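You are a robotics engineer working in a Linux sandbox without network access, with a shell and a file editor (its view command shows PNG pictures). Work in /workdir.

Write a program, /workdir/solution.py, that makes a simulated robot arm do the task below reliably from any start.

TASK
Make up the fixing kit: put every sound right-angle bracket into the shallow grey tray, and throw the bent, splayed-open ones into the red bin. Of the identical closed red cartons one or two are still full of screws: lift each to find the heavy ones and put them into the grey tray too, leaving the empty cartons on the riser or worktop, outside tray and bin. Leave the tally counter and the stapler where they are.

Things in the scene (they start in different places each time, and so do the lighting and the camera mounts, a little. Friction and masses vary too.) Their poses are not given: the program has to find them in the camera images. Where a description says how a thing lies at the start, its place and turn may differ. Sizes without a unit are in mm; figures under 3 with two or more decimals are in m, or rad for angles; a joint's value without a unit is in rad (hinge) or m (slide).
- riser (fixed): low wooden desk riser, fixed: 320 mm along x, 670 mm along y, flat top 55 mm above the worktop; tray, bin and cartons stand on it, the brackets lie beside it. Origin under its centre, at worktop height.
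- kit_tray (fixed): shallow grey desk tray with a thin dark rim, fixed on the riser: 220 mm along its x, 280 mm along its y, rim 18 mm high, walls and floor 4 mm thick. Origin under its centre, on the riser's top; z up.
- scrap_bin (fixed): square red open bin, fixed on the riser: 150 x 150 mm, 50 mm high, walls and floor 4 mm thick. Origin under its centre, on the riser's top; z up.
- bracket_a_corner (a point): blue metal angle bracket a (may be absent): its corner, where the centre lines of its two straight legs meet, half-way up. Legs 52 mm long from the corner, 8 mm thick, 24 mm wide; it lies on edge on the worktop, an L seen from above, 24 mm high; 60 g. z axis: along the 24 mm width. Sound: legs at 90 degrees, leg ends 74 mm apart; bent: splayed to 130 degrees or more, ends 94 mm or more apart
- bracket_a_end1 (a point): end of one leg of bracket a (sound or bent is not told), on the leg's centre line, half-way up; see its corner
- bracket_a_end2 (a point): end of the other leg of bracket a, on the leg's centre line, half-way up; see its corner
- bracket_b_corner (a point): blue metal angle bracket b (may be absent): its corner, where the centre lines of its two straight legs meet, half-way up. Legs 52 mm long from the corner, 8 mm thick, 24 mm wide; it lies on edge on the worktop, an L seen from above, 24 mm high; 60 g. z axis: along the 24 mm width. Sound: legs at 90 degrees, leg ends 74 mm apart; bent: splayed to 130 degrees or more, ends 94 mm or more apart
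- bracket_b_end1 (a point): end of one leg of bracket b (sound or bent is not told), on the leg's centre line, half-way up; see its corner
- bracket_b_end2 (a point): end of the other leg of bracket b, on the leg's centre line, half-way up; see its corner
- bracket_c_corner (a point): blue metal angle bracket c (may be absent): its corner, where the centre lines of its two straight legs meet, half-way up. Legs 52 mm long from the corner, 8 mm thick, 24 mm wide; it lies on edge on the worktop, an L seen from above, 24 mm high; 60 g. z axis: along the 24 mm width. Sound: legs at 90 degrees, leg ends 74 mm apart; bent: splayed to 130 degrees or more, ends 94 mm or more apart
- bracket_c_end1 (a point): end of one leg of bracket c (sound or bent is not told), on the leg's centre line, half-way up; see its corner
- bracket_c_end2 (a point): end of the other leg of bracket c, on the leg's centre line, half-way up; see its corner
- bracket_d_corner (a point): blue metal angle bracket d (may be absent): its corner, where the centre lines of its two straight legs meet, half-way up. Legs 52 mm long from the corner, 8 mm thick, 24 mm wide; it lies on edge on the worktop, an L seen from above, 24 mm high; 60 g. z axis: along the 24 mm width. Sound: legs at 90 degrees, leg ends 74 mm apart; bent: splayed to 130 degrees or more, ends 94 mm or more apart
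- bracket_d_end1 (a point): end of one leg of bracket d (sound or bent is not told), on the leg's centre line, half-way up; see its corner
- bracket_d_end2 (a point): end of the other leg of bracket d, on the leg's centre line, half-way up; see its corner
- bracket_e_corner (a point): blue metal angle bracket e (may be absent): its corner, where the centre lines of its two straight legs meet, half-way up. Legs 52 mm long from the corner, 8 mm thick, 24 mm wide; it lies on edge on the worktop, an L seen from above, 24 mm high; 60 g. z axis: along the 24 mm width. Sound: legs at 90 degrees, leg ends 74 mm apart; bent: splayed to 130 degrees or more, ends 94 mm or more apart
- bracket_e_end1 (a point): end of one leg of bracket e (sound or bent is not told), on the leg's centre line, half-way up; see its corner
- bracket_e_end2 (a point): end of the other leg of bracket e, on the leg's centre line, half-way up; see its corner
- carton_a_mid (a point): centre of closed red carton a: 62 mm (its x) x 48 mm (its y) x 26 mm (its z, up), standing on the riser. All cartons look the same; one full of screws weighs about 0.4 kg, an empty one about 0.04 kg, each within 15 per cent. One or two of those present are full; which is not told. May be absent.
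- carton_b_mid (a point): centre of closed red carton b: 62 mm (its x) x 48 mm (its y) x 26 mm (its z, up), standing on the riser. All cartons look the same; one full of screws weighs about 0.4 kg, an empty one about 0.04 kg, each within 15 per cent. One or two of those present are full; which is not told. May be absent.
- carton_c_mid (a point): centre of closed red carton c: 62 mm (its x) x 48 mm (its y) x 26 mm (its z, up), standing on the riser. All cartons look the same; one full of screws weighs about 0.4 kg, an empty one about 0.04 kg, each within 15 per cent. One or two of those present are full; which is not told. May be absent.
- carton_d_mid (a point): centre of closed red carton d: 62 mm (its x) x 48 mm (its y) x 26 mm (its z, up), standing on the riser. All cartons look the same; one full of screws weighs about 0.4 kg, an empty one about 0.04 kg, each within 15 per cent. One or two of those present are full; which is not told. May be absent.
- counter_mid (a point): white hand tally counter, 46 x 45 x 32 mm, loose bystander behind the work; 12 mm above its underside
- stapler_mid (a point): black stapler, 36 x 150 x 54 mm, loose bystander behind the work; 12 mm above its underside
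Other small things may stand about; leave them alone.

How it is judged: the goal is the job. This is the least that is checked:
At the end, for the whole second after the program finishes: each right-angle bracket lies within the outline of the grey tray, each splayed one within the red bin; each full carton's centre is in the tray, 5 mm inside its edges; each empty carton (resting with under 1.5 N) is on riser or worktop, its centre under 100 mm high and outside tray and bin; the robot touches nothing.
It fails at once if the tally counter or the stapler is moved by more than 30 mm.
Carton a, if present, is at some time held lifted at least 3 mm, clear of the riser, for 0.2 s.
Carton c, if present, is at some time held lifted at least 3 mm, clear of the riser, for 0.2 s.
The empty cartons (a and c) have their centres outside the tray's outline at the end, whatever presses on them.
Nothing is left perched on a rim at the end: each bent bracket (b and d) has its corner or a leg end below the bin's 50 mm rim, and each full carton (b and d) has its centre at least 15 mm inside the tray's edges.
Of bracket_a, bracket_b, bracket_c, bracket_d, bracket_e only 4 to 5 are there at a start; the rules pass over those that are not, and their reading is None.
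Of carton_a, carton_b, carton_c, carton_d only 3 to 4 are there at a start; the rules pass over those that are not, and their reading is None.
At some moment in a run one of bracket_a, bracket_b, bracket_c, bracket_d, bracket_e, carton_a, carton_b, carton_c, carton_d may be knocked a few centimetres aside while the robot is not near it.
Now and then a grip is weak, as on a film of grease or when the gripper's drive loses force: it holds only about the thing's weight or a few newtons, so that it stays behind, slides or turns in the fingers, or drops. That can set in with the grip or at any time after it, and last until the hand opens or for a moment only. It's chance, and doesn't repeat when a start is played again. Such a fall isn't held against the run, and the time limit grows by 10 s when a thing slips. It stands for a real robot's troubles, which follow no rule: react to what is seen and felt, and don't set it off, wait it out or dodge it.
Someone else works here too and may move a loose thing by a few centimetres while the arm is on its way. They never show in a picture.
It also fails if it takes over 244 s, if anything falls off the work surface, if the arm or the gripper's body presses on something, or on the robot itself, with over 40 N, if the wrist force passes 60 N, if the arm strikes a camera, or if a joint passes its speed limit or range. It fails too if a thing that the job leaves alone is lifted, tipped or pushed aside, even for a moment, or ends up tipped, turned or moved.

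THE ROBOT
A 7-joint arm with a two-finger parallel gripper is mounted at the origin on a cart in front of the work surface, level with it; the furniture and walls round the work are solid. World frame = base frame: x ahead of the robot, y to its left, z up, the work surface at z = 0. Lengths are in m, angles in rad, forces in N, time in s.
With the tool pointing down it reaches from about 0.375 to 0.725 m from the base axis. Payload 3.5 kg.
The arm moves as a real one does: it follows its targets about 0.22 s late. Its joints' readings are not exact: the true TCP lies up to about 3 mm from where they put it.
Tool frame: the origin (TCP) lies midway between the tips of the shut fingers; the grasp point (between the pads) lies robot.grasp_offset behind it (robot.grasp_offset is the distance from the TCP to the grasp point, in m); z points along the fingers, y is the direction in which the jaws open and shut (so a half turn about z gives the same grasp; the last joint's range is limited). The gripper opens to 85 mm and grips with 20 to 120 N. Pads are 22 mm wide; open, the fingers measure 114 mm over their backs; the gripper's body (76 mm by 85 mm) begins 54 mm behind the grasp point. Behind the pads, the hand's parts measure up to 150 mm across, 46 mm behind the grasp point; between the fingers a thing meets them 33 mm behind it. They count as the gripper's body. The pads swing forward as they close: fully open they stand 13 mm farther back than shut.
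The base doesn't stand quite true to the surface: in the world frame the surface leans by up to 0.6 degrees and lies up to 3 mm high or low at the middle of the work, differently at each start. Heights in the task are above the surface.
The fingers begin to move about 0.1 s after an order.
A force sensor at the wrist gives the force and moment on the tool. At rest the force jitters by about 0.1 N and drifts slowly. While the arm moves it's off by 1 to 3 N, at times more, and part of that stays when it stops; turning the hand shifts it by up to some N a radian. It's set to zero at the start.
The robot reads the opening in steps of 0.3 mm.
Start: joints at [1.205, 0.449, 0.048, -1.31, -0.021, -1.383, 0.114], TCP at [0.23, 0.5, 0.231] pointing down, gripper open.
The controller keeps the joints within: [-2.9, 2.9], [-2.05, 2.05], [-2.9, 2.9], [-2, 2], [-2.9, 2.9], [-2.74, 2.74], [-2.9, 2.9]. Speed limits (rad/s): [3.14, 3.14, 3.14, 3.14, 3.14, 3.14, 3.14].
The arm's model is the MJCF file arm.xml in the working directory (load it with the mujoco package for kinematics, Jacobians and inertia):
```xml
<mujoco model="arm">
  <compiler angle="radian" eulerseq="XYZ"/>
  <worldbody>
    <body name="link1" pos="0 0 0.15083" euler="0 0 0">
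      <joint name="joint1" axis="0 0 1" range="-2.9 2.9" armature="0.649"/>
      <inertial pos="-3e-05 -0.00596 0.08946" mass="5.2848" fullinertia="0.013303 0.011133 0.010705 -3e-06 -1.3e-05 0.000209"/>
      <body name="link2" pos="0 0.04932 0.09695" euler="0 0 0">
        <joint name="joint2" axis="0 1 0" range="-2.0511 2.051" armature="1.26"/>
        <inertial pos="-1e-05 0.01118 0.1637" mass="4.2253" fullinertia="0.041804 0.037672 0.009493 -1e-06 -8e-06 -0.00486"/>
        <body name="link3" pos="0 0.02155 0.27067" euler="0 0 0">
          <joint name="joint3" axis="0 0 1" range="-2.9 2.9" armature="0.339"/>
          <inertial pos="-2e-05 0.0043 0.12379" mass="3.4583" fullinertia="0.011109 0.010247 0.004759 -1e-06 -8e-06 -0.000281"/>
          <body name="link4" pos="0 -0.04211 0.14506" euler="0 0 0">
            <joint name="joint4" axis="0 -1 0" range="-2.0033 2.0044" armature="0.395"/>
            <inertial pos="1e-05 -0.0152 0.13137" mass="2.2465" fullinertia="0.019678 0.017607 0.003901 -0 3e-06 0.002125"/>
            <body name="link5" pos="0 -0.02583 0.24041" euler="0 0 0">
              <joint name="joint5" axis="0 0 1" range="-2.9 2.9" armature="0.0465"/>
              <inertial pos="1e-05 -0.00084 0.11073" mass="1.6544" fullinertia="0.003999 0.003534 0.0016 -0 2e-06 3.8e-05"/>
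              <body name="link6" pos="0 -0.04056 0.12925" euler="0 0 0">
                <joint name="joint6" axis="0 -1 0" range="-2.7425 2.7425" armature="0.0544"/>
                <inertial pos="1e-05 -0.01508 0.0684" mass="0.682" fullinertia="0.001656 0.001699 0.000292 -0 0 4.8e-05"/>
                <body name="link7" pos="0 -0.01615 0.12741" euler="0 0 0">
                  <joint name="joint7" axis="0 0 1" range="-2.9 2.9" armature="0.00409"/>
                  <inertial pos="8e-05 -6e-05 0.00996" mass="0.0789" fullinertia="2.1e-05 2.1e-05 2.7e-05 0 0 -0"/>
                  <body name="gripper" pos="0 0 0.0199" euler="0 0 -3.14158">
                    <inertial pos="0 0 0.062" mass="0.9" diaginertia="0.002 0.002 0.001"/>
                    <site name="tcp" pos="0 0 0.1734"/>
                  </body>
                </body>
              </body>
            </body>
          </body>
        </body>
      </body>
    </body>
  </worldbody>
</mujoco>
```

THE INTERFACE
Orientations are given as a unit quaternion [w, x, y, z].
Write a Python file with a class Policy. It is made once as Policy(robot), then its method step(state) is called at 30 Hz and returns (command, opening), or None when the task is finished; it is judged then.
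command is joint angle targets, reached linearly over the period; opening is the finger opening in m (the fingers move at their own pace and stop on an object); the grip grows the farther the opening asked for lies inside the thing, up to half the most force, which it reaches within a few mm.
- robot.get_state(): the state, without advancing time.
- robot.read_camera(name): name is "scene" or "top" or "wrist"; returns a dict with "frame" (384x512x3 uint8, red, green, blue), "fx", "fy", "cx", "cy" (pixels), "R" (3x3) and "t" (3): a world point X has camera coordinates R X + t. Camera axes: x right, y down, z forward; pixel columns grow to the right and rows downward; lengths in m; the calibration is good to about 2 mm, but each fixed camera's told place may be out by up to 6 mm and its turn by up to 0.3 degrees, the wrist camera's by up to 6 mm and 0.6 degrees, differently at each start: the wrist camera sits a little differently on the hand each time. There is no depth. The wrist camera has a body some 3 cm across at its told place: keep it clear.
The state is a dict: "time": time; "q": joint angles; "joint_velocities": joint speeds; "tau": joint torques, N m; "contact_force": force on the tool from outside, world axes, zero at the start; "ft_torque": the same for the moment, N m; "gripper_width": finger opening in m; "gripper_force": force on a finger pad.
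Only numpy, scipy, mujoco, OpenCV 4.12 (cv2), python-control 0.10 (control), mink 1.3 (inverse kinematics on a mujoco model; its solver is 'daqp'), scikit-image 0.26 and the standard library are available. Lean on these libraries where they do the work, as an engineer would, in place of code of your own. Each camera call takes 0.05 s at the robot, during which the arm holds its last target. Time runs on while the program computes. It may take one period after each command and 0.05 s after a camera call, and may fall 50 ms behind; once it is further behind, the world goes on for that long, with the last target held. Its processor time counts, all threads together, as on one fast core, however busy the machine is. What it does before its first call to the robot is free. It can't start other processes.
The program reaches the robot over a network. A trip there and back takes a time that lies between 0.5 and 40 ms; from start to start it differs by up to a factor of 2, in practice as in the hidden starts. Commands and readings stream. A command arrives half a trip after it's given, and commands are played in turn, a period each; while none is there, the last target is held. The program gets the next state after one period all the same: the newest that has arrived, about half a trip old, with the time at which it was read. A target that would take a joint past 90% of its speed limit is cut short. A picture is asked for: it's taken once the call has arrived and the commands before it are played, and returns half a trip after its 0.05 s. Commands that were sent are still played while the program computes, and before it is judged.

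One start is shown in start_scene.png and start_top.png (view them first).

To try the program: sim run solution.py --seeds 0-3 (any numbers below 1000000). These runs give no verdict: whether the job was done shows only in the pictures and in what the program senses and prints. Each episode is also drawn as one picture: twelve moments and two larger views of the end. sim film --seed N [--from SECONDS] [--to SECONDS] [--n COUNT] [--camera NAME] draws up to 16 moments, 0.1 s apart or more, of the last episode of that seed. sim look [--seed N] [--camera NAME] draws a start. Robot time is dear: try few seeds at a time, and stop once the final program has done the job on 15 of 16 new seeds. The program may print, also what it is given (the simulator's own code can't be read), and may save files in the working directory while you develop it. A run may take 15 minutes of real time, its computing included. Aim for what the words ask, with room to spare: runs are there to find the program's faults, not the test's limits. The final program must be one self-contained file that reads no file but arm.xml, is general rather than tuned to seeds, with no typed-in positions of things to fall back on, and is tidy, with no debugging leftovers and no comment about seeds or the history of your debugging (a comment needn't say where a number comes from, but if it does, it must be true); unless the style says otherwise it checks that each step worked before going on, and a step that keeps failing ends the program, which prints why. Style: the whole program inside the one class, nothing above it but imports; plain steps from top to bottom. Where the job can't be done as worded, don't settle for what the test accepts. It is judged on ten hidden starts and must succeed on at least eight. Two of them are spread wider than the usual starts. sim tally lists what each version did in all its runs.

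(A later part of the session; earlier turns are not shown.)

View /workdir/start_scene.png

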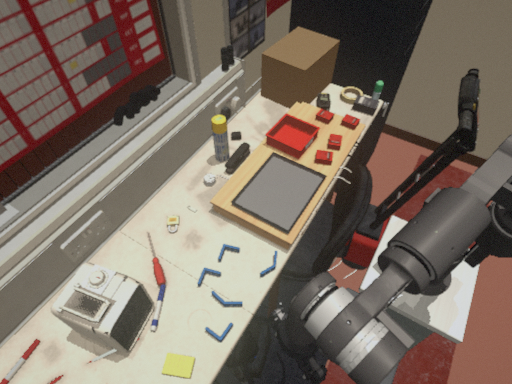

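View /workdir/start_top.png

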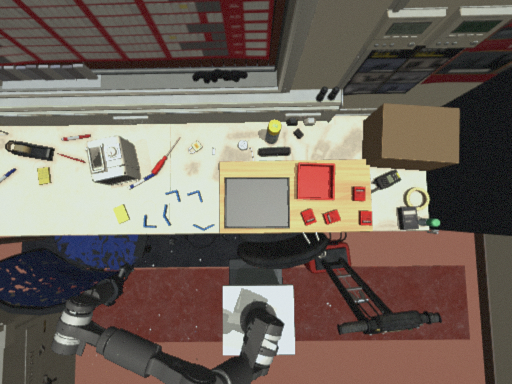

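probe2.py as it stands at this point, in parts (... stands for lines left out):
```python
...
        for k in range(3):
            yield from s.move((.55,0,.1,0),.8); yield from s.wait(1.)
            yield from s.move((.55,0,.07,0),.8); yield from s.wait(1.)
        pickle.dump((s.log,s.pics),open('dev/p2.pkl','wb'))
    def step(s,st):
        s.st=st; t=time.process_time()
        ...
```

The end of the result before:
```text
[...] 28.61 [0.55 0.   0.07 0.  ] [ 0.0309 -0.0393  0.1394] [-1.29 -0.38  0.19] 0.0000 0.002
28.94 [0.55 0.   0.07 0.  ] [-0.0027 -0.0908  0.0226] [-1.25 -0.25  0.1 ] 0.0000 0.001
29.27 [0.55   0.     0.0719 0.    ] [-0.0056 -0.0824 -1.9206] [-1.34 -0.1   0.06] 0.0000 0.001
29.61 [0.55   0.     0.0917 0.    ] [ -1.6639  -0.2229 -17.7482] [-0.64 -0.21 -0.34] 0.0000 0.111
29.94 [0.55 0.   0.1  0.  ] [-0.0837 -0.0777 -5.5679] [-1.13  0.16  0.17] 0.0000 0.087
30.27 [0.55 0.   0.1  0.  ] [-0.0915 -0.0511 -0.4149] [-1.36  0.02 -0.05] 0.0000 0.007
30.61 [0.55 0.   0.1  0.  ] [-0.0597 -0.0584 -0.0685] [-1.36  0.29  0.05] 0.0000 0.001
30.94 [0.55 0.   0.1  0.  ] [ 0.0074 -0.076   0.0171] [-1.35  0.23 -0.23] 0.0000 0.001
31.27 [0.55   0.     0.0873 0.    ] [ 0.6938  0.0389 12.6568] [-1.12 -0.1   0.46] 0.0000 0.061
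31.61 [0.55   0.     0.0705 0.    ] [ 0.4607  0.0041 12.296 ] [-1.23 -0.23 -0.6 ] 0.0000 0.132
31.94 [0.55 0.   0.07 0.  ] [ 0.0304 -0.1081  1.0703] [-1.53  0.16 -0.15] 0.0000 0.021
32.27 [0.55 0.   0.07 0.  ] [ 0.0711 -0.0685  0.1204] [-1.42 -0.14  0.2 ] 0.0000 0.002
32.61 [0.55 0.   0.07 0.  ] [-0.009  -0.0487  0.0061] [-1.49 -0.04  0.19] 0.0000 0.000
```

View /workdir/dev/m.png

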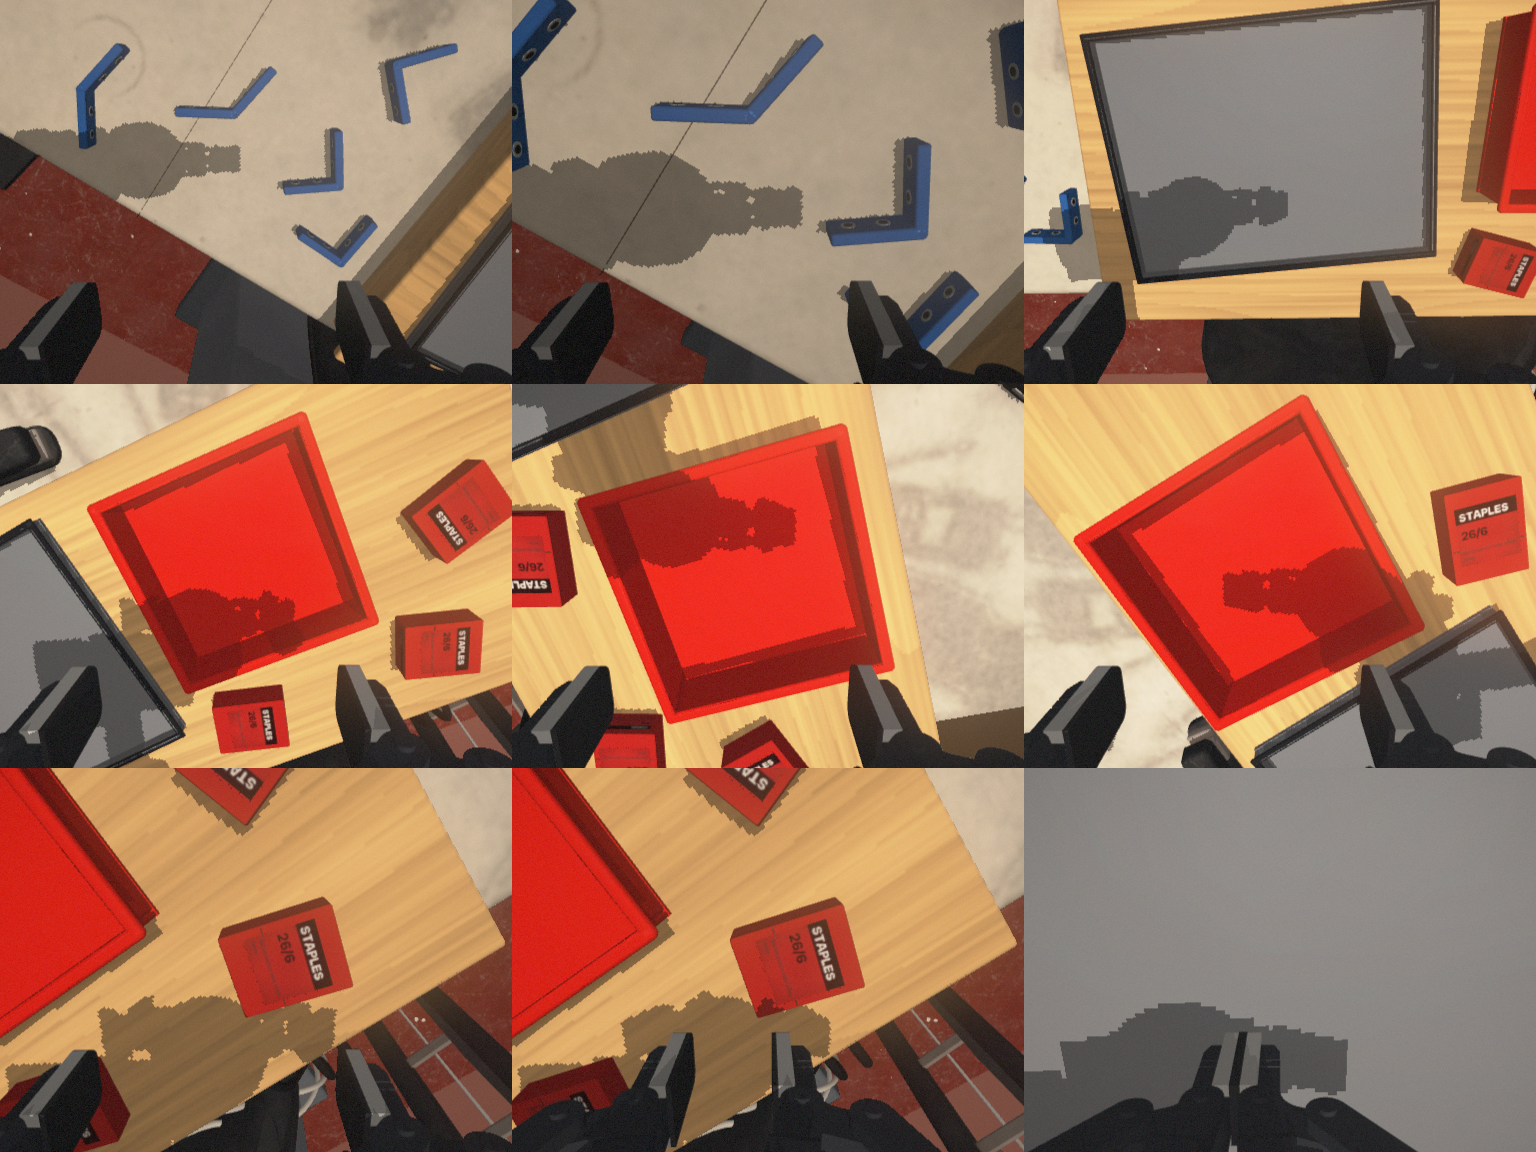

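```bash
cd /workdir; cat > solution.py <<'E'
import itertools
from types import SimpleNamespace

import cv2
import mink
import mujoco
import numpy as np
from scipy.optimize import least_squares
from scipy.spatial.transform import Rotation


class Policy:
    """Makes up the fixing kit: sorts the brackets by angle and the cartons by weight.

    The top camera says where to look; the wrist camera measures things by fitting box
    models to their coloured outlines. Steps that take time are generators which yield
    once per control period. A step that did not work raises RuntimeError.
    A hand pose is (x, y, z, yaw) of the TCP, with the tool pointing down.
    """

    PERIOD = 1 / 30
    LAST_START = 226.0              # no new step is begun after this time
    MAX_FAILURES = 8

    SIZE = {"riser": (0.320, 0.670, 0.055), "tray": (0.220, 0.280, 0.018),
            "bin": (0.150, 0.150, 0.050), "carton": (0.062, 0.048, 0.026),
            "bracket": (0.052, 0.008, 0.024)}       # for the bracket: one leg
    WALL = 0.004
    BENT_ANGLE = np.radians(110)    # between sound (90 degrees) and bent (130 or more)
    EMPTY_BELOW, FULL_ABOVE = 1.3, 2.5              # weights in N; between them, weigh again
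    CUBE = np.array(list(itertools.product((-1.0, 1.0), repeat=3)))

    # Outline of a finger: height above its tip, thickness behind the pad's face, half width.
    FINGER = ((0.0, 0.0145, 0.011), (0.026, 0.022, 0.014),
              (0.036, 0.028, 0.019), (0.044, 0.033, 0.020))
    MAX_OPENING = 0.085
    CAMERA_ARM = 0.08               # wrist camera's distance from the tool axis
    REACH = 0.76
    TRAVEL_Z, OVERVIEW_Z = 0.14, 0.23
    SPEED, TURN_SPEED, CREEP = 0.28, 1.25, 0.028
    TOUCH_FORCE, BUMP_FORCE = 5.0, 22.0

    # The patch of the world covered by height maps, at one cell per millimetre.
    MAP_ORIGIN, MAP_SHAPE = np.array([0.25, -0.9]), (700, 1800)

    def __init__(self, robot):
        cv2.setNumThreads(1)
        model = mujoco.MjModel.from_xml_path("arm.xml")
        self.target, self.measured = mink.Configuration(model), mink.Configuration(model)
        self.tool_task = mink.FrameTask("tcp", "site", position_cost=1.0, orientation_cost=0.5)
        self.elbow_task = mink.PostureTask(model, cost=[0, 0, 0.02, 0, 0.02, 0, 0])
        self.elbow_task.set_target(np.zeros(7))
        self.limits = [mink.ConfigurationLimit(model)]

        self.robot = robot
        self.state = robot.get_state()
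        self.target.update(self.state["q"])
        self.pose = self.hand_pose()
        self.home = self.pose.copy()
        self.opening = self.MAX_OPENING
        self.held_width = None              # finger opening on the thing held, if any
        self.camera_fix = np.zeros(6)       # correction to the wrist camera's told pose
        self.riser = self.tray = self.bin = None
        self.things = []                    # brackets and cartons, as last seen
        self.weighed = []                   # (place, is full) of every carton weighed
        self.program = self.run()

    def step(self, state):
        self.state = state
        try:
            next(self.program)
        except StopIteration:
            return None
        return self.target.q.copy(), self.opening

    # ------------------------------------------------------------------ the job

    def run(self):
        try:
            yield from self.find_fixtures()
            yield from self.sort_everything()
        except RuntimeError as reason:
            self.say(f"giving up: {reason}")
        yield from self.back_off()
        yield from self.settle()

    def find_fixtures(self):
        """Find riser, tray and bin, and calibrate the wrist camera on the bin."""
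        top = self.picture("top")
        turns = np.radians(np.arange(-90, 90, 2.0))
        self.riser = self.find_rectangle("riser", top, top.wood, 0.0, [0.0])
        level = self.SIZE["riser"][2]
        self.tray = self.find_rectangle("tray", top, -top.wood, level, turns, self.riser)
        self.bin = self.find_rectangle("bin", top, top.red, level, turns[23:68], self.riser)

        yield from self.travel(self.pose_over(self.tray.pos, 0.28))
        tray_shot = self.robot.read_camera("wrist")
        bin_shots = []
        for turn, z in ((1.6, 0.21), (0.0, 0.25), (-1.6, 0.21)):
            yield from self.travel(self.pose_over(self.bin.pos, z, turn))
            bin_shots.append(self.robot.read_camera("wrist"))

        self.opening = 0.0
        floor = self.floor_at(self.bin.pos)
        yield from self.move(np.r_[self.pose[:2], floor + 0.014, self.pose[3]])
        touched = yield from self.creep_down(floor - 0.014, self.CREEP / 2)
        if touched is None:
            raise RuntimeError("the bin's floor is not where it was seen")
        for fixture in (self.riser, self.tray, self.bin):
            fixture.pos[2] += touched - floor
        yield from self.rise()
        self.calibrate(bin_shots)

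        view = self.view_of(tray_shot, self.camera_fix)
        turns = self.yaw_of(self.tray.rot) + np.radians(np.arange(-3, 3.1, 0.5))
        tray = self.find_rectangle("tray", view, -view.wood, self.top_of(self.riser), turns,
                                   self.tray)
        self.riser.pos[:2] += (tray.pos - self.tray.pos)[:2]    # the top camera's own error
        self.tray = tray

    def sort_everything(self):
        """Survey and work through what was found, until a survey finds nothing to do."""
        failures = 0
        yield from self.survey()
        expected = len(self.things)
        while self.jobs():
            if self.state["time"] > self.LAST_START:
                raise RuntimeError("out of time")
            thing = min(self.jobs(), key=self.priority)
            lost = False
            try:
                yield from self.sort_one(thing)
            except RuntimeError as reason:
                self.say(f"{thing.kind}: {reason}")
                failures += 1
                if failures >= self.MAX_FAILURES:
                    raise RuntimeError(f"{failures} steps have failed, the last: {reason}")
                thing.failures += 1
                yield from self.back_off()
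                yield from self.settle()
                self.look()
                lost = len(self.things) < expected
            if (lost or not self.jobs()) and self.state["time"] < self.LAST_START:
                yield from self.survey()
                expected = max(expected, len(self.things))
        if len(self.things) < expected:
            raise RuntimeError(f"only {len(self.things)} of {expected} things can be made out")
        full = sum(self.destination(t) is self.tray for t in self.things if t.kind == "carton")
        if full not in (1, 2):
            raise RuntimeError(f"{full} cartons weighed as full, but one or two should")
        self.say("done: " + ", ".join(f"{t.kind} at {self.destination(t).kind}"
                                      for t in self.things))

    def survey(self):
        """List all things afresh: spots from the top camera, then a closer look at each."""
        yield from self.travel(self.home)
        top = self.picture("top")
        spots = []
        for kind in ("bracket", "carton"):
            mask, _ = self.colour_mask(top, kind)
            _, _, stats, centres = cv2.connectedComponentsWithStats(mask)
            spots += [self.point_seen(top, centre)
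                      for centre in centres[1:][stats[1:, cv2.CC_STAT_AREA] >= 10]]
        spots = [spot for spot in spots if np.hypot(*spot[:2]) < self.REACH]
        self.things = []
        while spots:
            first = max(spots, key=lambda spot: spot[1])
            group = np.array([s for s in spots if self.apart(s, first) < 0.2])
            middle = (group.min(0) + group.max(0)) / 2
            yield from self.travel(self.pose_over(middle, self.OVERVIEW_Z + self.floor_at(middle)))
            self.look()
            if not any(self.apart(first, t.pos) < 0.05 for t in self.things):
                yield from self.travel(self.pose_over(first, self.TRAVEL_Z + 0.03, 1.0))
                self.look()
            spots = [s for s in spots if s is not first
                     and not any(self.apart(s, t.pos) < 0.03 for t in self.things)]
        self.say(f"survey: {len(self.things)} things, {len(self.jobs())} to handle")

    def sort_one(self, thing):
        """Pick a thing up, weigh it if it is a carton, and put it where it belongs."""
        thing, grasp, tare = yield from self.approach(thing)
        if grasp is None:
            return
        yield from self.grip(grasp)
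        yield from self.lift(thing, grasp)
        if thing.kind == "carton":
            loaded = yield from self.steady_force()
            weight = tare - loaded
            self.say(f"carton weighs {weight:.2f} N")
            if self.EMPTY_BELOW < weight < self.FULL_ABOVE:
                raise RuntimeError("its weight is unclear")
            full = weight > self.FULL_ABOVE
            goal = self.tray if full else self.riser
        else:
            goal = self.destination(thing)

        self.things = [t for t in self.things if t is not thing]
        place = self.plan_place(thing, grasp, goal)
        yield from self.carry(thing, grasp, place, goal)
        if thing.kind == "carton":
            loaded = yield from self.steady_force()
        yield from self.set_down(place[2], grasp.opening)

        yield from self.rise()
        unloaded = yield from self.steady_force()
        self.look()
        placed = self.nearest(thing.kind, self.carried(thing, grasp.pose, place).pos, 0.04)
        if placed is None or not self.lies_in(placed, goal):
            raise RuntimeError(f"it is not seen where it was put ({goal.kind})")
        if thing.kind == "carton":
            if (unloaded - loaded > (self.EMPTY_BELOW + self.FULL_ABOVE) / 2) != full:
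                raise RuntimeError("letting go did not confirm its weight")
            self.weighed.append((placed.pos, full))
        self.say(f"{thing.kind} put down: {goal.kind}")

    def approach(self, thing):
        """Bring the open fingers just over a thing, looking again on the way.

        Returns the thing as seen last, the grasp (None if the thing proves to be in its
        place already) and the vertical force on the empty hand.
        """
        for _ in range(3):
            grasp = self.plan_grasp(thing)
            self.opening = self.MAX_OPENING
            yield from self.travel(self.over(grasp.pose if grasp else self.pose_over(thing.pos),
                                             thing))
            self.look()
            seen = self.nearest(thing.kind, thing.pos, 0.08)
            if seen is None:
                raise RuntimeError("it is no longer there")
            moved, thing = self.apart(seen.pos, thing.pos) > 0.02, seen
            if self.is_done(thing):
                return thing, None, None
            if moved:
                continue
            grasp = self.plan_grasp(thing)
            if grasp is None or grasp.room < 0.002:
                raise RuntimeError("there is no room for the fingers")
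            self.opening = grasp.opening
            yield from self.move(self.over(grasp.pose, thing))
            yield from self.move(np.r_[grasp.pose[:2], self.top_of(thing) + 0.012, grasp.pose[3]])
            tare = yield from self.steady_force()
            if self.share_seen(thing, self.picture("wrist")) > 0.8:
                return thing, grasp, tare
            self.say(f"{thing.kind} has moved")
        raise RuntimeError("it is never where it was last seen")

    def grip(self, grasp):
        touched = yield from self.creep_down(grasp.pose[2], self.CREEP)
        if touched is not None:
            if touched > grasp.pose[2] + 0.005:
                raise RuntimeError("the fingers met something on the way down")
            grasp.pose[2] = touched + 0.004
            yield from self.move(grasp.pose)
        yield from self.set_fingers(0.0)
        width = self.state["gripper_width"]
        if abs(width - grasp.width) > 0.005:
            raise RuntimeError(f"the fingers stopped at {width * 1000:.0f} mm")
        self.held_width = width

    def lift(self, thing, grasp):
        """Lift by more than the pads overlap the thing, and see that it came along unturned."""
        before = self.picture("wrist")
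        in_hand = self.silhouette(thing, before) & before.masks[thing.kind]
        yield from self.move(grasp.pose + [0, 0, 0.04, 0], 0.8)
        yield from self.settle()
        after = self.picture("wrist")
        if (in_hand & after.masks[thing.kind]).sum() < 0.85 * in_hand.sum():
            raise RuntimeError("it slid or turned in the fingers")

    def carry(self, thing, grasp, place, goal):
        """Carry a thing over to its place, low, and round the bin unless it goes in there."""
        corners = self.corners(self.bin)[0, ::2, :2]
        front = corners[np.argsort(corners[:, 0])[:2]]
        front = front[np.argsort(np.linalg.norm(front - self.pose[:2], axis=1))] - [0.05, 0]
        routes = [np.array([self.pose[:2], *via, place[:2]])
                  for via in ([], front[:1], front[1:], front)]
        tracks = [np.vstack([np.linspace(a, b, 30) for a, b in zip(r, r[1:])]) for r in routes]
        clear = [goal is self.bin or self.inset(self.bin, track).max() < -0.03 for track in tracks]
        choice = clear.index(True) if any(clear) else 0

        swept = np.zeros(self.MAP_SHAPE, np.uint8)
        cv2.polylines(swept, [self.cells(routes[choice])], False, 1, thickness=150)
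        hang = grasp.pose[2] - self.bottom_of(thing)
        z = max(self.height_map()[swept > 0].max() + 0.025 + hang, self.pose[2])
        yield from self.move(np.r_[self.pose[:2], z, self.pose[3]])
        stops = routes[choice][1:]
        for xy, yaw in zip(stops, np.linspace(self.pose[3], place[3], len(stops) + 1)[1:]):
            yield from self.move(np.r_[xy, z, yaw])

    def set_down(self, z, opening):
        """Lower the thing held until it is felt to rest, near TCP height z, and let go."""
        yield from self.move(np.r_[self.pose[:2], min(self.pose[2], z + 0.035), self.pose[3]])
        yield from self.creep_down(z - 0.006, self.CREEP)
        self.held_width = None
        yield from self.set_fingers(opening)

    def back_off(self):
        """Put down whatever is held, where the hand is, and rise clear."""
        width = self.state["gripper_width"]
        holding = self.opening == 0 and width > 0.003
        self.held_width = None
        if holding:
            yield from self.creep_down(self.floor_at(self.pose) + 0.003, self.CREEP)
            yield from self.set_fingers(min(width + 0.016, self.MAX_OPENING))
        yield from self.rise()

    def say(self, text):
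        print(f"{self.state['time']:6.1f} s  {text}")

    # ------------------------------------------------------------------ what belongs where

    def jobs(self):
        return [thing for thing in self.things if not self.is_done(thing)]

    def is_done(self, thing):
        goal = self.destination(thing)
        return goal is not None and self.lies_in(thing, goal)

    def destination(self, thing):
        """The fixture a thing belongs in or on; None for a carton not weighed where it stands."""
        if thing.kind == "bracket":
            return self.bin if thing.angle > self.BENT_ANGLE else self.tray
        for place, full in reversed(self.weighed):
            if self.apart(place, thing.pos) < 0.012:
                return self.tray if full else self.riser
        return None

    def lies_in(self, thing, fixture):
        corners = self.corners(thing).reshape(-1, 3)
        if fixture is self.riser:
            return all(self.inset(f, thing.pos) < -0.015 for f in (self.tray, self.bin))
        return (self.inset(fixture, corners).min() > 0
                and (fixture is self.tray or thing.pos[2] < self.top_of(fixture)))

    def priority(self, thing):
        """Things with room round them first; bent brackets while the tray they cross is empty."""
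        grasp = self.plan_grasp(thing)
        cramped = grasp is None or grasp.room < 0.005
        return (thing.failures // 2, cramped, thing.kind == "carton",
                self.destination(thing) is not self.bin, self.apart(thing.pos, self.pose))

    def nearest(self, kind, point, limit):
        near = [t for t in self.things if t.kind == kind and self.apart(t.pos, point) < limit]
        return min(near, key=lambda t: self.apart(t.pos, point), default=None)

    # ------------------------------------------------------------------ planning

    def plan_grasp(self, thing):
        """The grasp with the most room for the fingers, deep and near the thing's centre."""
        lattice = np.array(list(itertools.product(np.linspace(-1, 1, 15), *[(-1, 0, 1)] * 2)))
        lowest = max(self.bottom_of(thing) + 0.005, self.top_of(thing) - 0.04)
        grasps = []
        for centre, axes, half in self.boxes(thing):
            points = centre + (lattice * half) @ axes.T
            for axis in (1, 2) if thing.kind == "bracket" else (0, 1, 2):
                slope = abs(axes[2, axis])
                if slope > 0.72:
                    continue
                yaw = self.yaw_of(axes[:, [axis]]) + np.pi / 2
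                along, across = self.hand_axes(yaw)
                x, y = (points - centre)[:, :2] @ along, (points - centre)[:, :2] @ across
                for shift in np.arange(-4, 5) * 0.004:
                    under_pads = abs(x - shift) < 0.011
                    if abs(shift) > max(x.max() - 0.009, 0) or not under_pads.any():
                        continue
                    top, sides = points[under_pads, 2].max(), y[under_pads]
                    xy = centre[:2] + shift * along + (sides.max() + sides.min()) / 2 * across
                    off_centre = abs((xy - thing.pos[:2]) @ along)
                    for depth, gap in itertools.product((0.018, 0.012), (0.012, 0.008, 0.005)):
                        z, opening = max(top - depth, lowest), np.ptp(sides) + 2 * gap
                        if top - z > 0.008 and opening <= self.MAX_OPENING:
                            grasps.append(SimpleNamespace(
                                pose=np.r_[xy, z, yaw], opening=opening, width=2 * half[axis],
                                cost=0.2 * off_centre - 0.4 * (top - z) + 0.01 * slope))
        if not grasps:
            return None
        room = self.room_finder(thing.pos, 0.16)
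        floor = min(self.floor_at(corner) for corner in self.corners(thing).reshape(-1, 3))
        for grasp in grasps:
            grasp.room = min(
                room(self.to_world(outline, grasp.pose),
                     max(grasp.pose[2] + height - 0.002, floor + 0.006)).min()
                for height, outline in self.finger_outlines(grasp.opening))
            grasp.cost -= min(grasp.room, 0.010) + 2 * min(grasp.room, 0.004)
        best = min(grasps, key=lambda grasp: grasp.cost)
        best.pose[3] = min((self.usable_yaw(best.pose, best.pose[3] + half_turn)
                            for half_turn in (0, np.pi)),
                           key=lambda yaw: self.yaw_cost(best.pose, yaw))
        return best

    def plan_place(self, thing, grasp, goal):
        """The hand pose that sets the thing held down on a free patch of the goal, close by."""
        floor = self.top_of(goal) if goal is self.riser else self.bottom_of(goal) + self.WALL
        z = floor + grasp.pose[2] - self.bottom_of(thing)
        corners = self.corners(thing)[..., :2] - grasp.pose[:2]
        body = np.vstack([np.linspace(a, b, 5) for box in corners @ self.hand_axes(grasp.pose[3]).T
                          for a, b in itertools.combinations(box[::2], 2)])
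        parts = [(floor + 0.006, body)] + [
            (z + height, outline) for height, outline in self.finger_outlines(grasp.opening)]

        steps = np.arange(-0.05, 0.051, 0.01) if goal is self.riser else np.arange(-0.12, 0.121, 0.008)
        middle = grasp.pose if goal is self.riser else goal.pos
        if goal is self.riser and self.inset(self.tray, thing.pos) > -0.015:
            steps, middle = np.arange(-0.3, 0.31, 0.015), goal.pos
        spots = middle[:2] + np.array(list(itertools.product(steps, steps)))
        spots = spots[(self.inset(goal, spots) > 0.02) & (np.hypot(*spots.T) < self.REACH - 0.04)]
        if goal is self.riser:
            spots = spots[(self.inset(self.tray, spots) < 0) & (self.inset(self.bin, spots) < 0)]
        if not len(spots):
            raise RuntimeError(f"no part of the {goal.kind} is within reach")
        room = self.room_finder(goal.pos, 0.45)
        enough = 0.016 if goal is self.bin else 0.024

        options = []
        for turn in np.radians(np.arange(-180, 180, 20)):
            yaw = grasp.pose[3] + turn
            free = self.inset(goal, spots[:, None] + body @ self.hand_axes(yaw)).min(1)
            for level, outline in parts:
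                free = np.minimum(
                    free, room(spots[:, None] + outline @ self.hand_axes(yaw), level).min(1))
            cost = 0.04 * np.linalg.norm(spots - grasp.pose[:2], axis=1) - np.minimum(free, enough)
            spot = spots[cost.argmin()]
            yaw = self.usable_yaw(spot, yaw)
            options.append((cost.min() + 0.002 * self.yaw_cost(spot, yaw), *spot, z, yaw))
        return np.array(min(options)[1:])

    def finger_outlines(self, opening):
        """Points round both fingers in the hand's plane, for each height above the tips."""
        return [(height, np.array([(x, side * (opening / 2 + y)) for side in (-1, 1)
                                   for x in np.linspace(-half, half, 5)
                                   for y in np.linspace(0, thickness, 4)]))
                for height, thickness, half in self.FINGER]

    def usable_yaw(self, point, yaw):
        """The same direction, counted so that the last joint stays nearest its middle."""
        bearing = np.arctan2(point[1], point[0])
        return bearing + (yaw - bearing + np.pi) % (2 * np.pi) - np.pi

    def yaw_cost(self, point, yaw):
        """Prefer a small turn, the last joint off its stops and the camera over the work."""
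        at_stop = abs(yaw - np.arctan2(point[1], point[0])) > 2.65
        camera = point[:2] + self.CAMERA_ARM * self.hand_axes(yaw)[0]
        return abs(yaw - self.pose[3]) + 1000 * at_stop + 200 * max(np.hypot(*camera) - 0.75, 0)

    def height_map(self):
        """Heights of the fixtures and of the things on them, seen from above."""
        heights = np.full(self.MAP_SHAPE, self.bottom_of(self.riser), np.float32)
        for fixture in (self.riser, self.tray, self.bin):
            corners = self.corners(fixture)[0]
            cv2.fillConvexPoly(heights, cv2.convexHull(self.cells(corners)), self.top_of(fixture))
            if fixture is not self.riser:
                inner = corners - self.WALL * self.CUBE @ fixture.rot.T
                cv2.fillConvexPoly(heights, cv2.convexHull(self.cells(inner)), inner[:, 2].min())
        boxes = [box for thing in self.things for box in self.corners(thing)]
        raised = np.full(self.MAP_SHAPE, -1, np.float32)
        for box in sorted(boxes, key=lambda box: box[:, 2].max()):
            cv2.fillConvexPoly(raised, cv2.convexHull(self.cells(box)), box[:, 2].max())
        return np.maximum(heights, raised)

    def room_finder(self, centre, span):
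        """A function giving the distance from points near centre to anything above a level."""
        low = np.maximum(self.cells(centre[:2] - span), 0)
        high = self.cells(centre[:2] + span)
        heights = self.height_map()[low[1]:high[1], low[0]:high[0]]
        distances = {}

        def room(points, level):
            key = int(level * 500)
            if key not in distances:
                free = (heights < key / 500).astype(np.uint8)
                distances[key] = np.minimum(cv2.distanceTransform(free, cv2.DIST_L2, 5), 99) / 1000
            cells = np.clip(self.cells(points) - low, 0, np.array(heights.shape[::-1]) - 1)
            return distances[key][cells[..., 1], cells[..., 0]]
        return room

    def cells(self, points):
        """Height map (column, row) of world points."""
        return np.rint((points[..., :2] - self.MAP_ORIGIN) * 1000)[..., ::-1].astype(np.int32, "C")

    # ------------------------------------------------------------------ shapes

    @staticmethod
    def shape(kind, pos, rot, angle=0.0):
        return SimpleNamespace(kind=kind, pos=np.array(pos, float), rot=rot, angle=angle, failures=0)

    def boxes(self, thing):
        """(centre, axes, half sizes) of the boxes that make up a thing."""
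        half = np.array(self.SIZE[thing.kind]) / 2
        if thing.kind != "bracket":
            return [(thing.pos, thing.rot, half)]
        heel = np.array([half[1] / np.tan(thing.angle / 2) / 2, 0, 0])
        corner = thing.pos - thing.rot[:, 0] * half[0] * np.cos(thing.angle / 2)
        legs = [thing.rot @ self.turn_z(side * thing.angle / 2) for side in (-1, 1)]
        return [(corner + axes[:, 0] * (half[0] - heel[0]), axes, half + heel) for axes in legs]

    def corners(self, thing):
        return np.array([centre + (self.CUBE * half) @ axes.T
                         for centre, axes, half in self.boxes(thing)])

    def top_of(self, thing):
        return self.corners(thing)[..., 2].max()

    def bottom_of(self, thing):
        return self.corners(thing)[..., 2].min()

    def inset(self, fixture, points):
        """How far points lie inside a fixture's outline; negative outside."""
        local = (points[..., :2] - fixture.pos[:2]) @ fixture.rot[:2, :2]
        return (np.array(self.SIZE[fixture.kind][:2]) / 2 - abs(local)).min(-1)

    def floor_at(self, point):
        if self.inset(self.tray, point) > 0 or self.inset(self.bin, point) > 0:
            return self.top_of(self.riser) + self.WALL
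        if self.inset(self.riser, point) > 0:
            return self.top_of(self.riser)
        return self.bottom_of(self.riser)

    def carried(self, thing, start, end):
        """Where a thing held ends up when the hand goes from one pose to another."""
        turn = self.turn_z(end[3] - start[3])
        return self.shape(thing.kind, end[:3] + turn @ (thing.pos - start[:3]), turn @ thing.rot,
                          thing.angle)

    def to_world(self, points, pose):
        return pose[:2] + points @ self.hand_axes(pose[3])

    @staticmethod
    def hand_axes(yaw):
        """Rows: the directions along the pads and across the jaws."""
        return np.array([[np.cos(yaw), np.sin(yaw)], [np.sin(yaw), -np.cos(yaw)]])

    @staticmethod
    def turn_z(yaw):
        cos, sin = np.cos(yaw), np.sin(yaw)
        return np.array([[cos, -sin, 0], [sin, cos, 0], [0, 0, 1]])

    @staticmethod
    def yaw_of(rot):
        return np.arctan2(rot[1, 0], rot[0, 0])

    @staticmethod
    def apart(a, b):
        return np.hypot(a[0] - b[0], a[1] - b[1])

    # ------------------------------------------------------------------ pictures

    def picture(self, name):
        on_hand = name == "wrist"
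        view = self.view_of(self.robot.read_camera(name), self.camera_fix if on_hand else np.zeros(6))
        if on_hand:
            view.hidden = self.fingers_in(view)
        return view

    def view_of(self, shot, fix):
        """A picture as colour measures that shadows do not change, with its camera."""
        r, g, b = cv2.split(cv2.GaussianBlur(shot["frame"].astype(np.float32), (3, 3), 0.6))
        view = self.camera_of(shot, fix)
        view.red = (r - g - np.maximum(g - b, 0)) / (r + g + 20)
        view.wood = (g - b) / (g + b + 20)
        blue = (b - r) / (b + r + 40)
        view.masks = {"bracket": ((blue > 0.13) & (b > g)).astype(np.uint8),
                      "carton": (view.red > 0.22).astype(np.uint8)}
        view.hidden = np.zeros(r.shape, np.uint8)
        return view

    @staticmethod
    def camera_of(shot, fix):
        turn = cv2.Rodrigues(fix[3:])[0]
        return SimpleNamespace(R=turn @ shot["R"], t=turn @ shot["t"] + fix[:3],
                               focal=np.array([shot["fx"], shot["fy"]]),
                               centre=np.array([shot["cx"], shot["cy"]]))

    @staticmethod
    def project(view, points):
        local = points @ view.R.T + view.t
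        return local[..., :2] / np.maximum(local[..., 2:], 0.02) * view.focal + view.centre

    @staticmethod
    def back_project(view, pixels, z):
        rays = (pixels - view.centre) / view.focal @ view.R[:2] + view.R[2]
        eye = -view.R.T @ view.t
        return eye + rays * (z - eye[2]) / rays[..., 2:]

    def point_seen(self, view, pixel):
        """The point just above the riser, or else the worktop, that a pixel shows."""
        floor = self.floor_at(self.back_project(view, pixel, self.top_of(self.riser)))
        return self.back_project(view, pixel, floor + 0.012)

    def pixel_size(self, view, point):
        return (view.R[2] @ point + view.t[2]) / view.focal[0]

    def draw(self, view, boxes):
        image = np.zeros_like(view.hidden)
        for pixels in self.project(view, np.asarray(boxes)):
            cv2.fillConvexPoly(image, cv2.convexHull(np.rint(pixels * 8).astype(np.int32)), 1, shift=3)
        return image

    def silhouette(self, thing, view):
        return self.draw(view, self.corners(thing))

    @staticmethod
    def grow(mask, pixels):
        return cv2.dilate(mask, np.ones((2 * pixels + 1, 2 * pixels + 1), np.uint8))

    def fingers_in(self, view):
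        pose, gap = self.hand_pose(), self.state["gripper_width"] / 2
        drawn_back = 0.013 * (2 * gap / self.MAX_OPENING) ** 3
        boxes = [[np.r_[self.to_world(np.array([x, side * (gap + y)]), pose), pose[2] + drawn_back + z]
                  for x in (-half, half) for y in (0, thickness) for z in (height, 0.07)]
                 for height, thickness, half in self.FINGER for side in (-1, 1)]
        return self.grow(self.draw(view, boxes), 7)

    def colour_mask(self, view, kind):
        """Pixels in a kind's colour, and the pixels where that colour tells nothing."""
        front = self.riser.pos[0] - self.SIZE["riser"][0] / 2 + 0.003
        rows, columns = view.hidden.shape
        grid = np.dstack(np.meshgrid(np.arange(0, columns, 2) + 0.5, np.arange(0, rows, 2) + 0.5))
        on_riser = self.inset(self.riser, self.back_project(view, grid, self.top_of(self.riser))) > 0.003
        off_work = (self.back_project(view, grid, self.bottom_of(self.riser))[..., 0] < front) & ~on_riser
        unknown = view.hidden | cv2.resize(off_work.astype(np.uint8), (columns, rows),
                                           interpolation=cv2.INTER_NEAREST)
        if kind == "carton":
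            margin = max(3, int(0.003 / self.pixel_size(view, self.bin.pos).clip(0.0004)))
            unknown |= self.grow(self.silhouette(self.bin, view), margin)
        mask = view.masks[kind] & (1 - unknown)
        contours, tree = cv2.findContours(mask, cv2.RETR_CCOMP, cv2.CHAIN_APPROX_SIMPLE)
        for index, contour in enumerate(contours):      # fill labels and screw holes
            if tree[0, index, 3] >= 0:
                cv2.drawContours(mask, [contour], 0, 1, cv2.FILLED)
        return mask, unknown

    def edge_points(self, mask, unknown):
        """Points on a mask's outline, but for those that only border on the unknown."""
        contours, _ = cv2.findContours(mask, cv2.RETR_EXTERNAL, cv2.CHAIN_APPROX_NONE)
        points = np.vstack([np.empty((0, 1, 2), int), *contours])[::2, 0]
        blind = self.grow(unknown, 2)
        blind[[0, -1]] = blind[:, [0, -1]] = 1
        return points[blind[points[:, 1], points[:, 0]] == 0].astype(float)

    def outline_distance(self, thing, view, points):
        """Signed distance in pixels from edge points to a thing's outline."""
        distances = []
        for pixels in self.project(view, self.corners(thing)):
            hull = pixels[cv2.convexHull(pixels.astype(np.float32), returnPoints=False)[:, 0]]
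            sides = np.roll(hull, -1, 0) - hull
            normals = sides[:, ::-1] * [1, -1] / np.hypot(*sides.T)[:, None]
            distances.append((points @ normals.T - (hull * normals).sum(1)).max(1))
        return np.min(distances, 0) + 0.5       # an edge point is a pixel's centre

    @staticmethod
    def soften(distances, scale):
        """Residuals whose squares are the Cauchy loss, so that stray edges count little."""
        return np.sign(distances) * scale * np.sqrt(np.log1p((distances / scale) ** 2))

    # ------------------------------------------------------------------ finding things

    def find_rectangle(self, kind, view, measure, base, turns, around=None):
        """Place a fixture's top outline where the measure is most greater inside than outside."""
        cell, size = 0.002, np.array(self.SIZE[kind])
        if around is None:
            low, high = np.array([0.3, -0.9]), np.array([0.9, 0.9])
        else:
            corners = self.corners(around)[0, :, :2]
            low, high = corners.min(0) - 0.04, corners.max(0) + 0.04
        x, y = np.meshgrid(*(np.arange(a, b, cell) for a, b in zip(low, high)), indexing="ij")
        pixels = self.project(view, np.dstack([x, y, np.full_like(x, base + size[2])]))
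        plan = cv2.remap(measure, pixels.astype(np.float32), None, cv2.INTER_LINEAR,
                         borderMode=cv2.BORDER_REPLICATE)
        best = (-np.inf,)
        for turn in turns:
            trial = self.shape(kind, np.zeros(3), self.turn_z(turn))
            span = (self.corners(trial)[0, :, :2].max(0) / cell).astype(int) + 6
            if (2 * span >= plan.shape).any():
                continue
            grid = np.mgrid[-span[0]:span[0] + 1, -span[1]:span[1] + 1].transpose(1, 2, 0) * cell
            depth = self.inset(trial, grid) / 0.004
            band = (depth * np.exp(-depth ** 2 / 2)).astype(np.float32)
            band /= abs(band).sum() / 2
            band[band < 0] *= band[band > 0].sum() / -band[band < 0].sum()
            _, score, _, (column, row) = cv2.minMaxLoc(cv2.matchTemplate(plan, band, cv2.TM_CCORR))
            best = max(best, (score, *(low + (span + (row, column)) * cell), turn))
        if best[0] < 0.04:
            raise RuntimeError(f"the {kind} is not in the picture")
        return self.shape(kind, (*best[1:3], base + size[2] / 2), self.turn_z(best[3]))

    def calibrate(self, shots):
        """Fit the bin's pose and the wrist camera's mounting to pictures from several sides."""
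        views = [self.view_of(shot, np.zeros(6)) for shot in shots]
        edges = [self.edge_points(view.masks["carton"], view.hidden) for view in views]
        spread = np.r_[[0.004] * 3, [0.006] * 3, 0.02, 0.02, 0.0005, 0.004, 0.004, 0.1]

        def misfit(x, edges):
            placed = self.nudged(self.bin, np.r_[x[6:], 0])
            return [self.outline_distance(placed, self.camera_of(shot, x[:6]), edge)
                    for shot, edge in zip(shots, edges)]

        x = np.zeros(12)
        for gate in (45, 12, 4):
            near = [edge[abs(d) < gate] for edge, d in zip(edges, misfit(x, edges))]
            x = least_squares(
                lambda x: np.r_[0.3 * self.soften(np.hstack(misfit(x, near)), gate / 6), x / spread],
                x, x_scale=spread, method="lm", ftol=1e-4).x
        if min((abs(d) < 2).sum() for d in misfit(x, edges)) < 120:
            raise RuntimeError("the bin's outline does not fit the wrist pictures")
        self.camera_fix = x[:6]
        self.bin = self.nudged(self.bin, np.r_[x[6:9], 0, 0, x[11], 0])

    def look(self):
        """Bring the list of things up to date from a wrist picture."""
        view = self.picture("wrist")
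        for kind in ("bracket", "carton"):
            mask, unknown = self.colour_mask(view, kind)
            known = [thing for thing in self.things if thing.kind == kind]
            found = self.find_things(kind, view, mask, unknown, known)
            for old in known:
                same = [new for new in found if self.apart(new.pos, old.pos) < 0.02]
                for new in same:
                    new.failures = old.failures
                if same or self.share_seen(old, view, mask, unknown) < 0.45:
                    self.things = [thing for thing in self.things if thing is not old]
            self.things += found

    def share_seen(self, thing, view, mask=None, unknown=None):
        """The share of a thing's visible outline that has its colour; 1 if little is in view."""
        if mask is None:
            mask, unknown = self.colour_mask(view, thing.kind)
        visible = self.silhouette(thing, view) & (1 - unknown)
        if visible.sum() < 0.25 * self.full_area(thing, view):
            return 1.0
        return (visible & mask).sum() / visible.sum()

    def full_area(self, thing, view):
        return sum(cv2.contourArea(cv2.convexHull(pixels.astype(np.float32)))
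                   for pixels in self.project(view, self.corners(thing)))

    def find_things(self, kind, view, mask, unknown, known):
        """Explain the patches of a colour mask by one thing after another."""
        found, mask, unknown = [], mask.copy(), unknown.copy()
        while True:
            count, labels, stats, centres = cv2.connectedComponentsWithStats(mask)
            if count < 2:
                return found
            label = 1 + stats[1:, cv2.CC_STAT_AREA].argmax()
            if stats[label, cv2.CC_STAT_AREA] < 250:
                return found
            patch = (labels == label).astype(np.uint8)
            point = self.point_seen(view, centres[label])
            area = stats[label, cv2.CC_STAT_AREA] * self.pixel_size(view, point) ** 2
            thing = None
            if area > (4e-4 if kind == "bracket" else 9e-4) and np.hypot(*point[:2]) < self.REACH:
                blind = unknown
                if self.inset(self.riser, point) < 0:       # the riser may hide part of it
                    blind = unknown | (self.draw(view, self.corners(self.riser)[:, 1::2]) & (1 - mask))
                thing = self.explain(kind, view, patch, mask, blind, point, known)
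            if thing is None:
                mask &= 1 - patch
            else:
                found.append(thing)
                unknown |= self.grow(self.silhouette(thing, view), 2)
                mask &= 1 - unknown

    def explain(self, kind, view, patch, mask, unknown, point, known):
        """The thing that fits a patch best: as last seen, upright, tumbled, or leaning."""
        edge = self.edge_points(patch, unknown)

        def fitted(guesses, lean):
            things = [self.fit(guess, view, edge, lean) for guess in guesses]
            return [(*self.rate(thing, view, edge, mask, unknown), thing)
                    for thing in things if thing is not None]

        def best(fits):
            return max(fits, key=lambda fit: fit[0], default=(0, 0, None))

        if len(edge) < 30:
            return None
        earlier = [self.rested(t) for t in known if (self.silhouette(t, view) & patch).sum() > 100]
        fits = fitted(earlier, False)
        for tumbled in (False, True):
            if best(fits)[1] < 0.85:
                fits += fitted(self.guesses(kind, view, patch, unknown, point, tumbled), False)
        if best(fits)[1] < 0.85:
            leading = sorted(fits, key=lambda fit: -fit[0])[:4]
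            fits += [(0.9 * score, quality, thing)
                     for score, quality, thing in fitted([fit[2] for fit in leading], True)]
        _, quality, thing = best(fits)
        return thing if quality > 0.6 else None

    def rested(self, thing):
        """A copy of a thing, lowered or raised onto the surface under it."""
        drop = self.floor_at(thing.pos) - self.bottom_of(thing)
        return self.nudged(thing, np.r_[0, 0, drop, 0, 0, 0, 0])

    def guesses(self, kind, view, patch, unknown, point, tumbled):
        """Rough poses for a patch, by sliding the outlines of resting poses over it."""
        on_side = Rotation.from_euler("x", np.pi / 2).as_matrix()
        if kind == "carton":
            rests = [(on_side, 0), (on_side @ self.turn_z(np.pi / 2), 0)] if tumbled else [(np.eye(3), 0)]
        else:
            angles = np.radians([90, 135, 155])
            rests = [(np.eye(3), angle) for angle in angles]
            if tumbled:     # lying on one leg, or standing on both ends like a roof
                rests = [(on_side @ self.turn_z(turn), angle) for angle in angles
                         for turn in (angle / 2, -np.pi / 2)]
        shrink = self.pixel_size(view, point) / 0.002
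        left, top, width, height = cv2.boundingRect(patch)
        signed = (2.0 * patch - 1) * (1 - unknown)
        warp = np.array([[shrink, 0, 45 - left * shrink], [0, shrink, 45 - top * shrink]])
        small = cv2.warpAffine(signed.astype(np.float32), warp,
                               (int(width * shrink) + 90, int(height * shrink) + 90))
        anchor = self.project(view, point)
        ranked = []
        for rot, angle in rests:
            resting = self.rested(self.shape(kind, point, rot, angle))
            middle = self.back_project(view, anchor, resting.pos[2])
            trials = []
            for yaw in np.radians(np.arange(0, 180 if kind == "carton" else 360, 12)):
                trial = self.shape(kind, middle, self.turn_z(yaw) @ rot, angle)
                stamp = np.zeros((71, 71), np.uint8)
                for pixels in (self.project(view, self.corners(trial)) - anchor) * shrink + 35:
                    cv2.fillConvexPoly(stamp, cv2.convexHull(np.rint(pixels).astype(np.int32)), 1)
                stamp = 1.5 * stamp.astype(np.float32) - 0.5 * self.grow(stamp, 1).astype(np.float32)
                _, score, _, at = cv2.minMaxLoc(cv2.matchTemplate(small, stamp, cv2.TM_CCORR))
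                pixel = (np.array(at) + 35 - warp[:, 2]) / shrink
                trial.pos = self.back_project(view, pixel, middle[2])
                trials.append((score, trial))
            ranked += sorted(trials, key=lambda trial: -trial[0])[:2]
        return [trial for _, trial in sorted(ranked, key=lambda trial: -trial[0])[:4]]

    def nudged(self, thing, change):
        """A copy of a thing, shifted, turned and opened by seven numbers."""
        return self.shape(thing.kind, thing.pos + change[:3],
                          cv2.Rodrigues(change[3:6])[0] @ thing.rot, thing.angle + change[6])

    def fit(self, guess, view, edge, lean):
        """Refine a pose on the edge points near it; it may tilt only if lean is set."""
        spread = np.array([0.02, 0.02, 0.01 if lean else 0.003, 0.5, 0.5, 0.5, 0.3])
        free = [0, 1, 2, 5] + [3, 4] * lean + [6] * (guess.kind == "bracket")
        to_change = np.diag(spread)[:, free]
        x = np.zeros(len(free))
        for gate in np.array([0.012 if lean else 0.007, 0.0025]) / self.pixel_size(view, guess.pos):
            near = edge[abs(self.outline_distance(self.nudged(guess, to_change @ x), view, edge)) < gate]
            if len(near) < 20:
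                return None

            def residuals(x):
                distances = self.outline_distance(self.nudged(guess, to_change @ x), view, near)
                return np.r_[0.5 * self.soften(distances, gate / 4), x]
            x = least_squares(residuals, x, method="lm", ftol=3e-3, max_nfev=15 * len(x)).x
        thing = self.nudged(guess, to_change @ x)
        if thing.kind == "bracket" and not np.radians(80) < thing.angle < np.radians(178):
            return None
        return thing

    def rate(self, thing, view, edge, mask, unknown):
        """How much outline a fit explains, and what share of its own outline is borne out."""
        outline = self.silhouette(thing, view)
        visible = outline & (1 - unknown)
        if visible.sum() < 0.5 * self.full_area(thing, view):
            return 0.0, 0.0
        expected = len(self.edge_points(outline, unknown))
        matched = (abs(self.outline_distance(thing, view, edge)) < 1.5).sum()
        quality = min(matched / max(expected, 40), 1) * min((visible & mask).sum() / visible.sum() + 0.1, 1)
        return matched * quality, quality

    # ------------------------------------------------------------------ motion

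    def hand_pose(self):
        self.measured.update(self.state["q"])
        tool = self.measured.get_transform_frame_to_world("tcp", "site")
        position = tool.translation()
        return np.r_[position, self.usable_yaw(position, self.yaw_of(tool.rotation().as_matrix()))]

    def pose_over(self, point, z=TRAVEL_Z, turn=0.0):
        """A pose for looking down at a point, drawn in if the point is far out."""
        xy = point[:2] * min(1, (self.REACH - 0.35 * z) / np.hypot(*point[:2]))
        return np.r_[xy, z, np.arctan2(xy[1], xy[0]) + turn]

    def over(self, pose, thing):
        return np.r_[pose[:2], max(self.TRAVEL_Z, self.top_of(thing) + 0.05), pose[3]]

    def aim(self, pose):
        rot = np.diag([0.0, 0.0, -1.0])
        rot[:2, :2] = self.hand_axes(pose[3]).T
        self.tool_task.set_target(
            mink.SE3.from_rotation_and_translation(mink.SO3.from_matrix(rot), pose[:3]))
        for _ in range(2):
            change = mink.solve_ik(self.target, [self.tool_task, self.elbow_task], 1.0, "daqp",
                                   damping=1e-4, limits=self.limits)
            self.target.integrate_inplace(change, 1.0)
        self.pose = np.array(pose)

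    def tick(self):
        """Let one period pass, and notice if the thing held has gone."""
        yield
        if self.held_width is not None and self.state["gripper_width"] < self.held_width - 0.004:
            raise RuntimeError("it slipped out of the fingers")

    def move(self, goal, least_time=0.25):
        """Move in a straight line, stopping if the hand bumps into something."""
        start, force = self.pose, self.state["contact_force"]
        distance = np.linalg.norm(goal[:3] - start[:3])
        swing = np.arctan2(goal[1], goal[0]) - np.arctan2(start[1], start[0])
        turn = max(abs(goal[3] - start[3] - swing), abs(swing))
        if distance < 2e-4 and turn < 2e-3:
            return
        duration = max(least_time, distance / self.SPEED, 2 * np.sqrt(distance),
                       turn / self.TURN_SPEED)
        for u in np.linspace(0, 1, int(duration / self.PERIOD) + 2)[1:]:
            self.aim(start + (goal - start) * u ** 3 * (10 - 15 * u + 6 * u ** 2))
            yield from self.tick()
            rising = goal[2] - start[2] > 0.99 * distance
            if not rising and np.linalg.norm(self.state["contact_force"] - force) > self.BUMP_FORCE:
                self.aim(self.hand_pose() + [0, 0, 0.005, 0])
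                raise RuntimeError("the hand bumped into something")

    def rise(self):
        yield from self.move(np.r_[self.pose[:2], max(self.pose[2], self.TRAVEL_Z), self.pose[3]])

    def travel(self, goal):
        yield from self.rise()
        yield from self.move(goal)
        yield from self.settle()

    def settle(self):
        """Wait until the arm has caught up with its target."""
        for _ in range(30):
            yield from self.tick()
            if (np.linalg.norm(self.hand_pose()[:3] - self.pose[:3]) < 0.001
                    and abs(self.state["joint_velocities"]).max() < 0.02):
                return

    def steady_force(self):
        """The vertical force on the hand at rest."""
        yield from self.settle()
        readings = []
        for _ in range(8):
            yield from self.tick()
            readings.append(self.state["contact_force"][2])
        return np.mean(readings)

    def creep_down(self, z, speed):
        """Descend slowly to z; returns the height at which something was touched, or None."""
        yield from self.settle()
        start = self.state["contact_force"][2]
        for _ in range(int(max(self.pose[2] - z, 0) / speed / self.PERIOD) + 12):
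            self.aim(np.r_[self.pose[:2], max(self.pose[2] - speed * self.PERIOD, z), self.pose[3]])
            yield from self.tick()
            if self.state["contact_force"][2] - start > self.TOUCH_FORCE:
                touched = self.hand_pose()[2]
                for lift in (0.006, 0.004, 0.002, 0.001):       # cancel what the arm still lags
                    self.aim(np.r_[self.pose[:2], touched + lift, self.pose[3]])
                    yield from self.tick()
                return touched
        return None

    def set_fingers(self, opening):
        """Order an opening and wait until the fingers have stopped."""
        self.opening = opening
        widths = []
        while len(widths) < 10 or (np.ptp(widths[-4:]) > 0.0004 and len(widths) < 45):
            yield from self.tick()
            widths.append(self.state["gripper_width"])
E
cat > dev/off.py <<'E'
import sys; sys.path.insert(0,'.')
import cv2,numpy as np,pickle,time
from solution import Policy
np.set_printoptions(precision=4,suppress=True,linewidth=200)
L,P=pickle.load(open('dev/p2.pkl','rb'))
class R:
    cur=P[0]
    def get_state(s): return P[0]['st']
    def read_camera(s,n): return s.cur
r=R();s=Policy(r)
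T=time.process_time;t=T()
top=s.picture('top');turns=np.radians(np.arange(-90,90,2.))
s.riser=s.find_rectangle('riser',top,top.wood,0,[0.]);s.tray=s.find_rectangle('tray',top,-top.wood,.055,turns,s.riser);s.bin=s.find_rectangle('bin',top,top.red,.055,turns[23:68],s.riser)
for f in (s.riser,s.tray,s.bin): f.pos[2]+=.001;print(f.pos,s.yaw_of(f.rot))
print(T()-t);t=T()
s.calibrate(P[4:7]);print(s.camera_fix,s.bin.pos,s.yaw_of(s.bin.rot),T()-t)
v=s.view_of(P[3],s.camera_fix);tr=s.find_rectangle('tray',v,-v.wood,.056,s.yaw_of(s.tray.rot)+np.radians(np.arange(-3,3.1,.5)),s.tray);print(tr.pos,s.yaw_of(tr.rot))
s.riser.pos[:2]+=(tr.pos-s.tray.pos)[:2];s.tray=tr
ims=[]
for p in P[1:9]+P[:1]:
    r.cur=p;s.state=p['st'];s.things=[];t=T()
    if p['name']=='wrist': s.look()
    print('look',T()-t)
    v=s.picture(p['name']);im=p['frame'][...,::-1].copy()
    m,u=s.colour_mask(v,'carton');im[u>0]=im[u>0]//2+60
    for th in s.things+[s.bin,s.tray]+[s.riser]*(p['name']=='top'):
        cv2.drawContours(im,cv2.findContours(s.silhouette(th,v),0,1)[0],-1,(0,255,0),1)
    for th in s.things:
        t=T();g=s.plan_grasp(th);print(' ',th.kind,th.pos,'%.1f %.1f'%(np.degrees(s.yaw_of(th.rot)),np.degrees(th.angle)),th.rot[2,2].round(3),g.pose,g.opening.round(3),g.room,round(T()-t,3))
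    ims.append(im)
cv2.imwrite('dev/m.png',np.vstack([np.hstack(ims[i:i+3]) for i in range(0,9,3)]))
E
python dev/off.py
```

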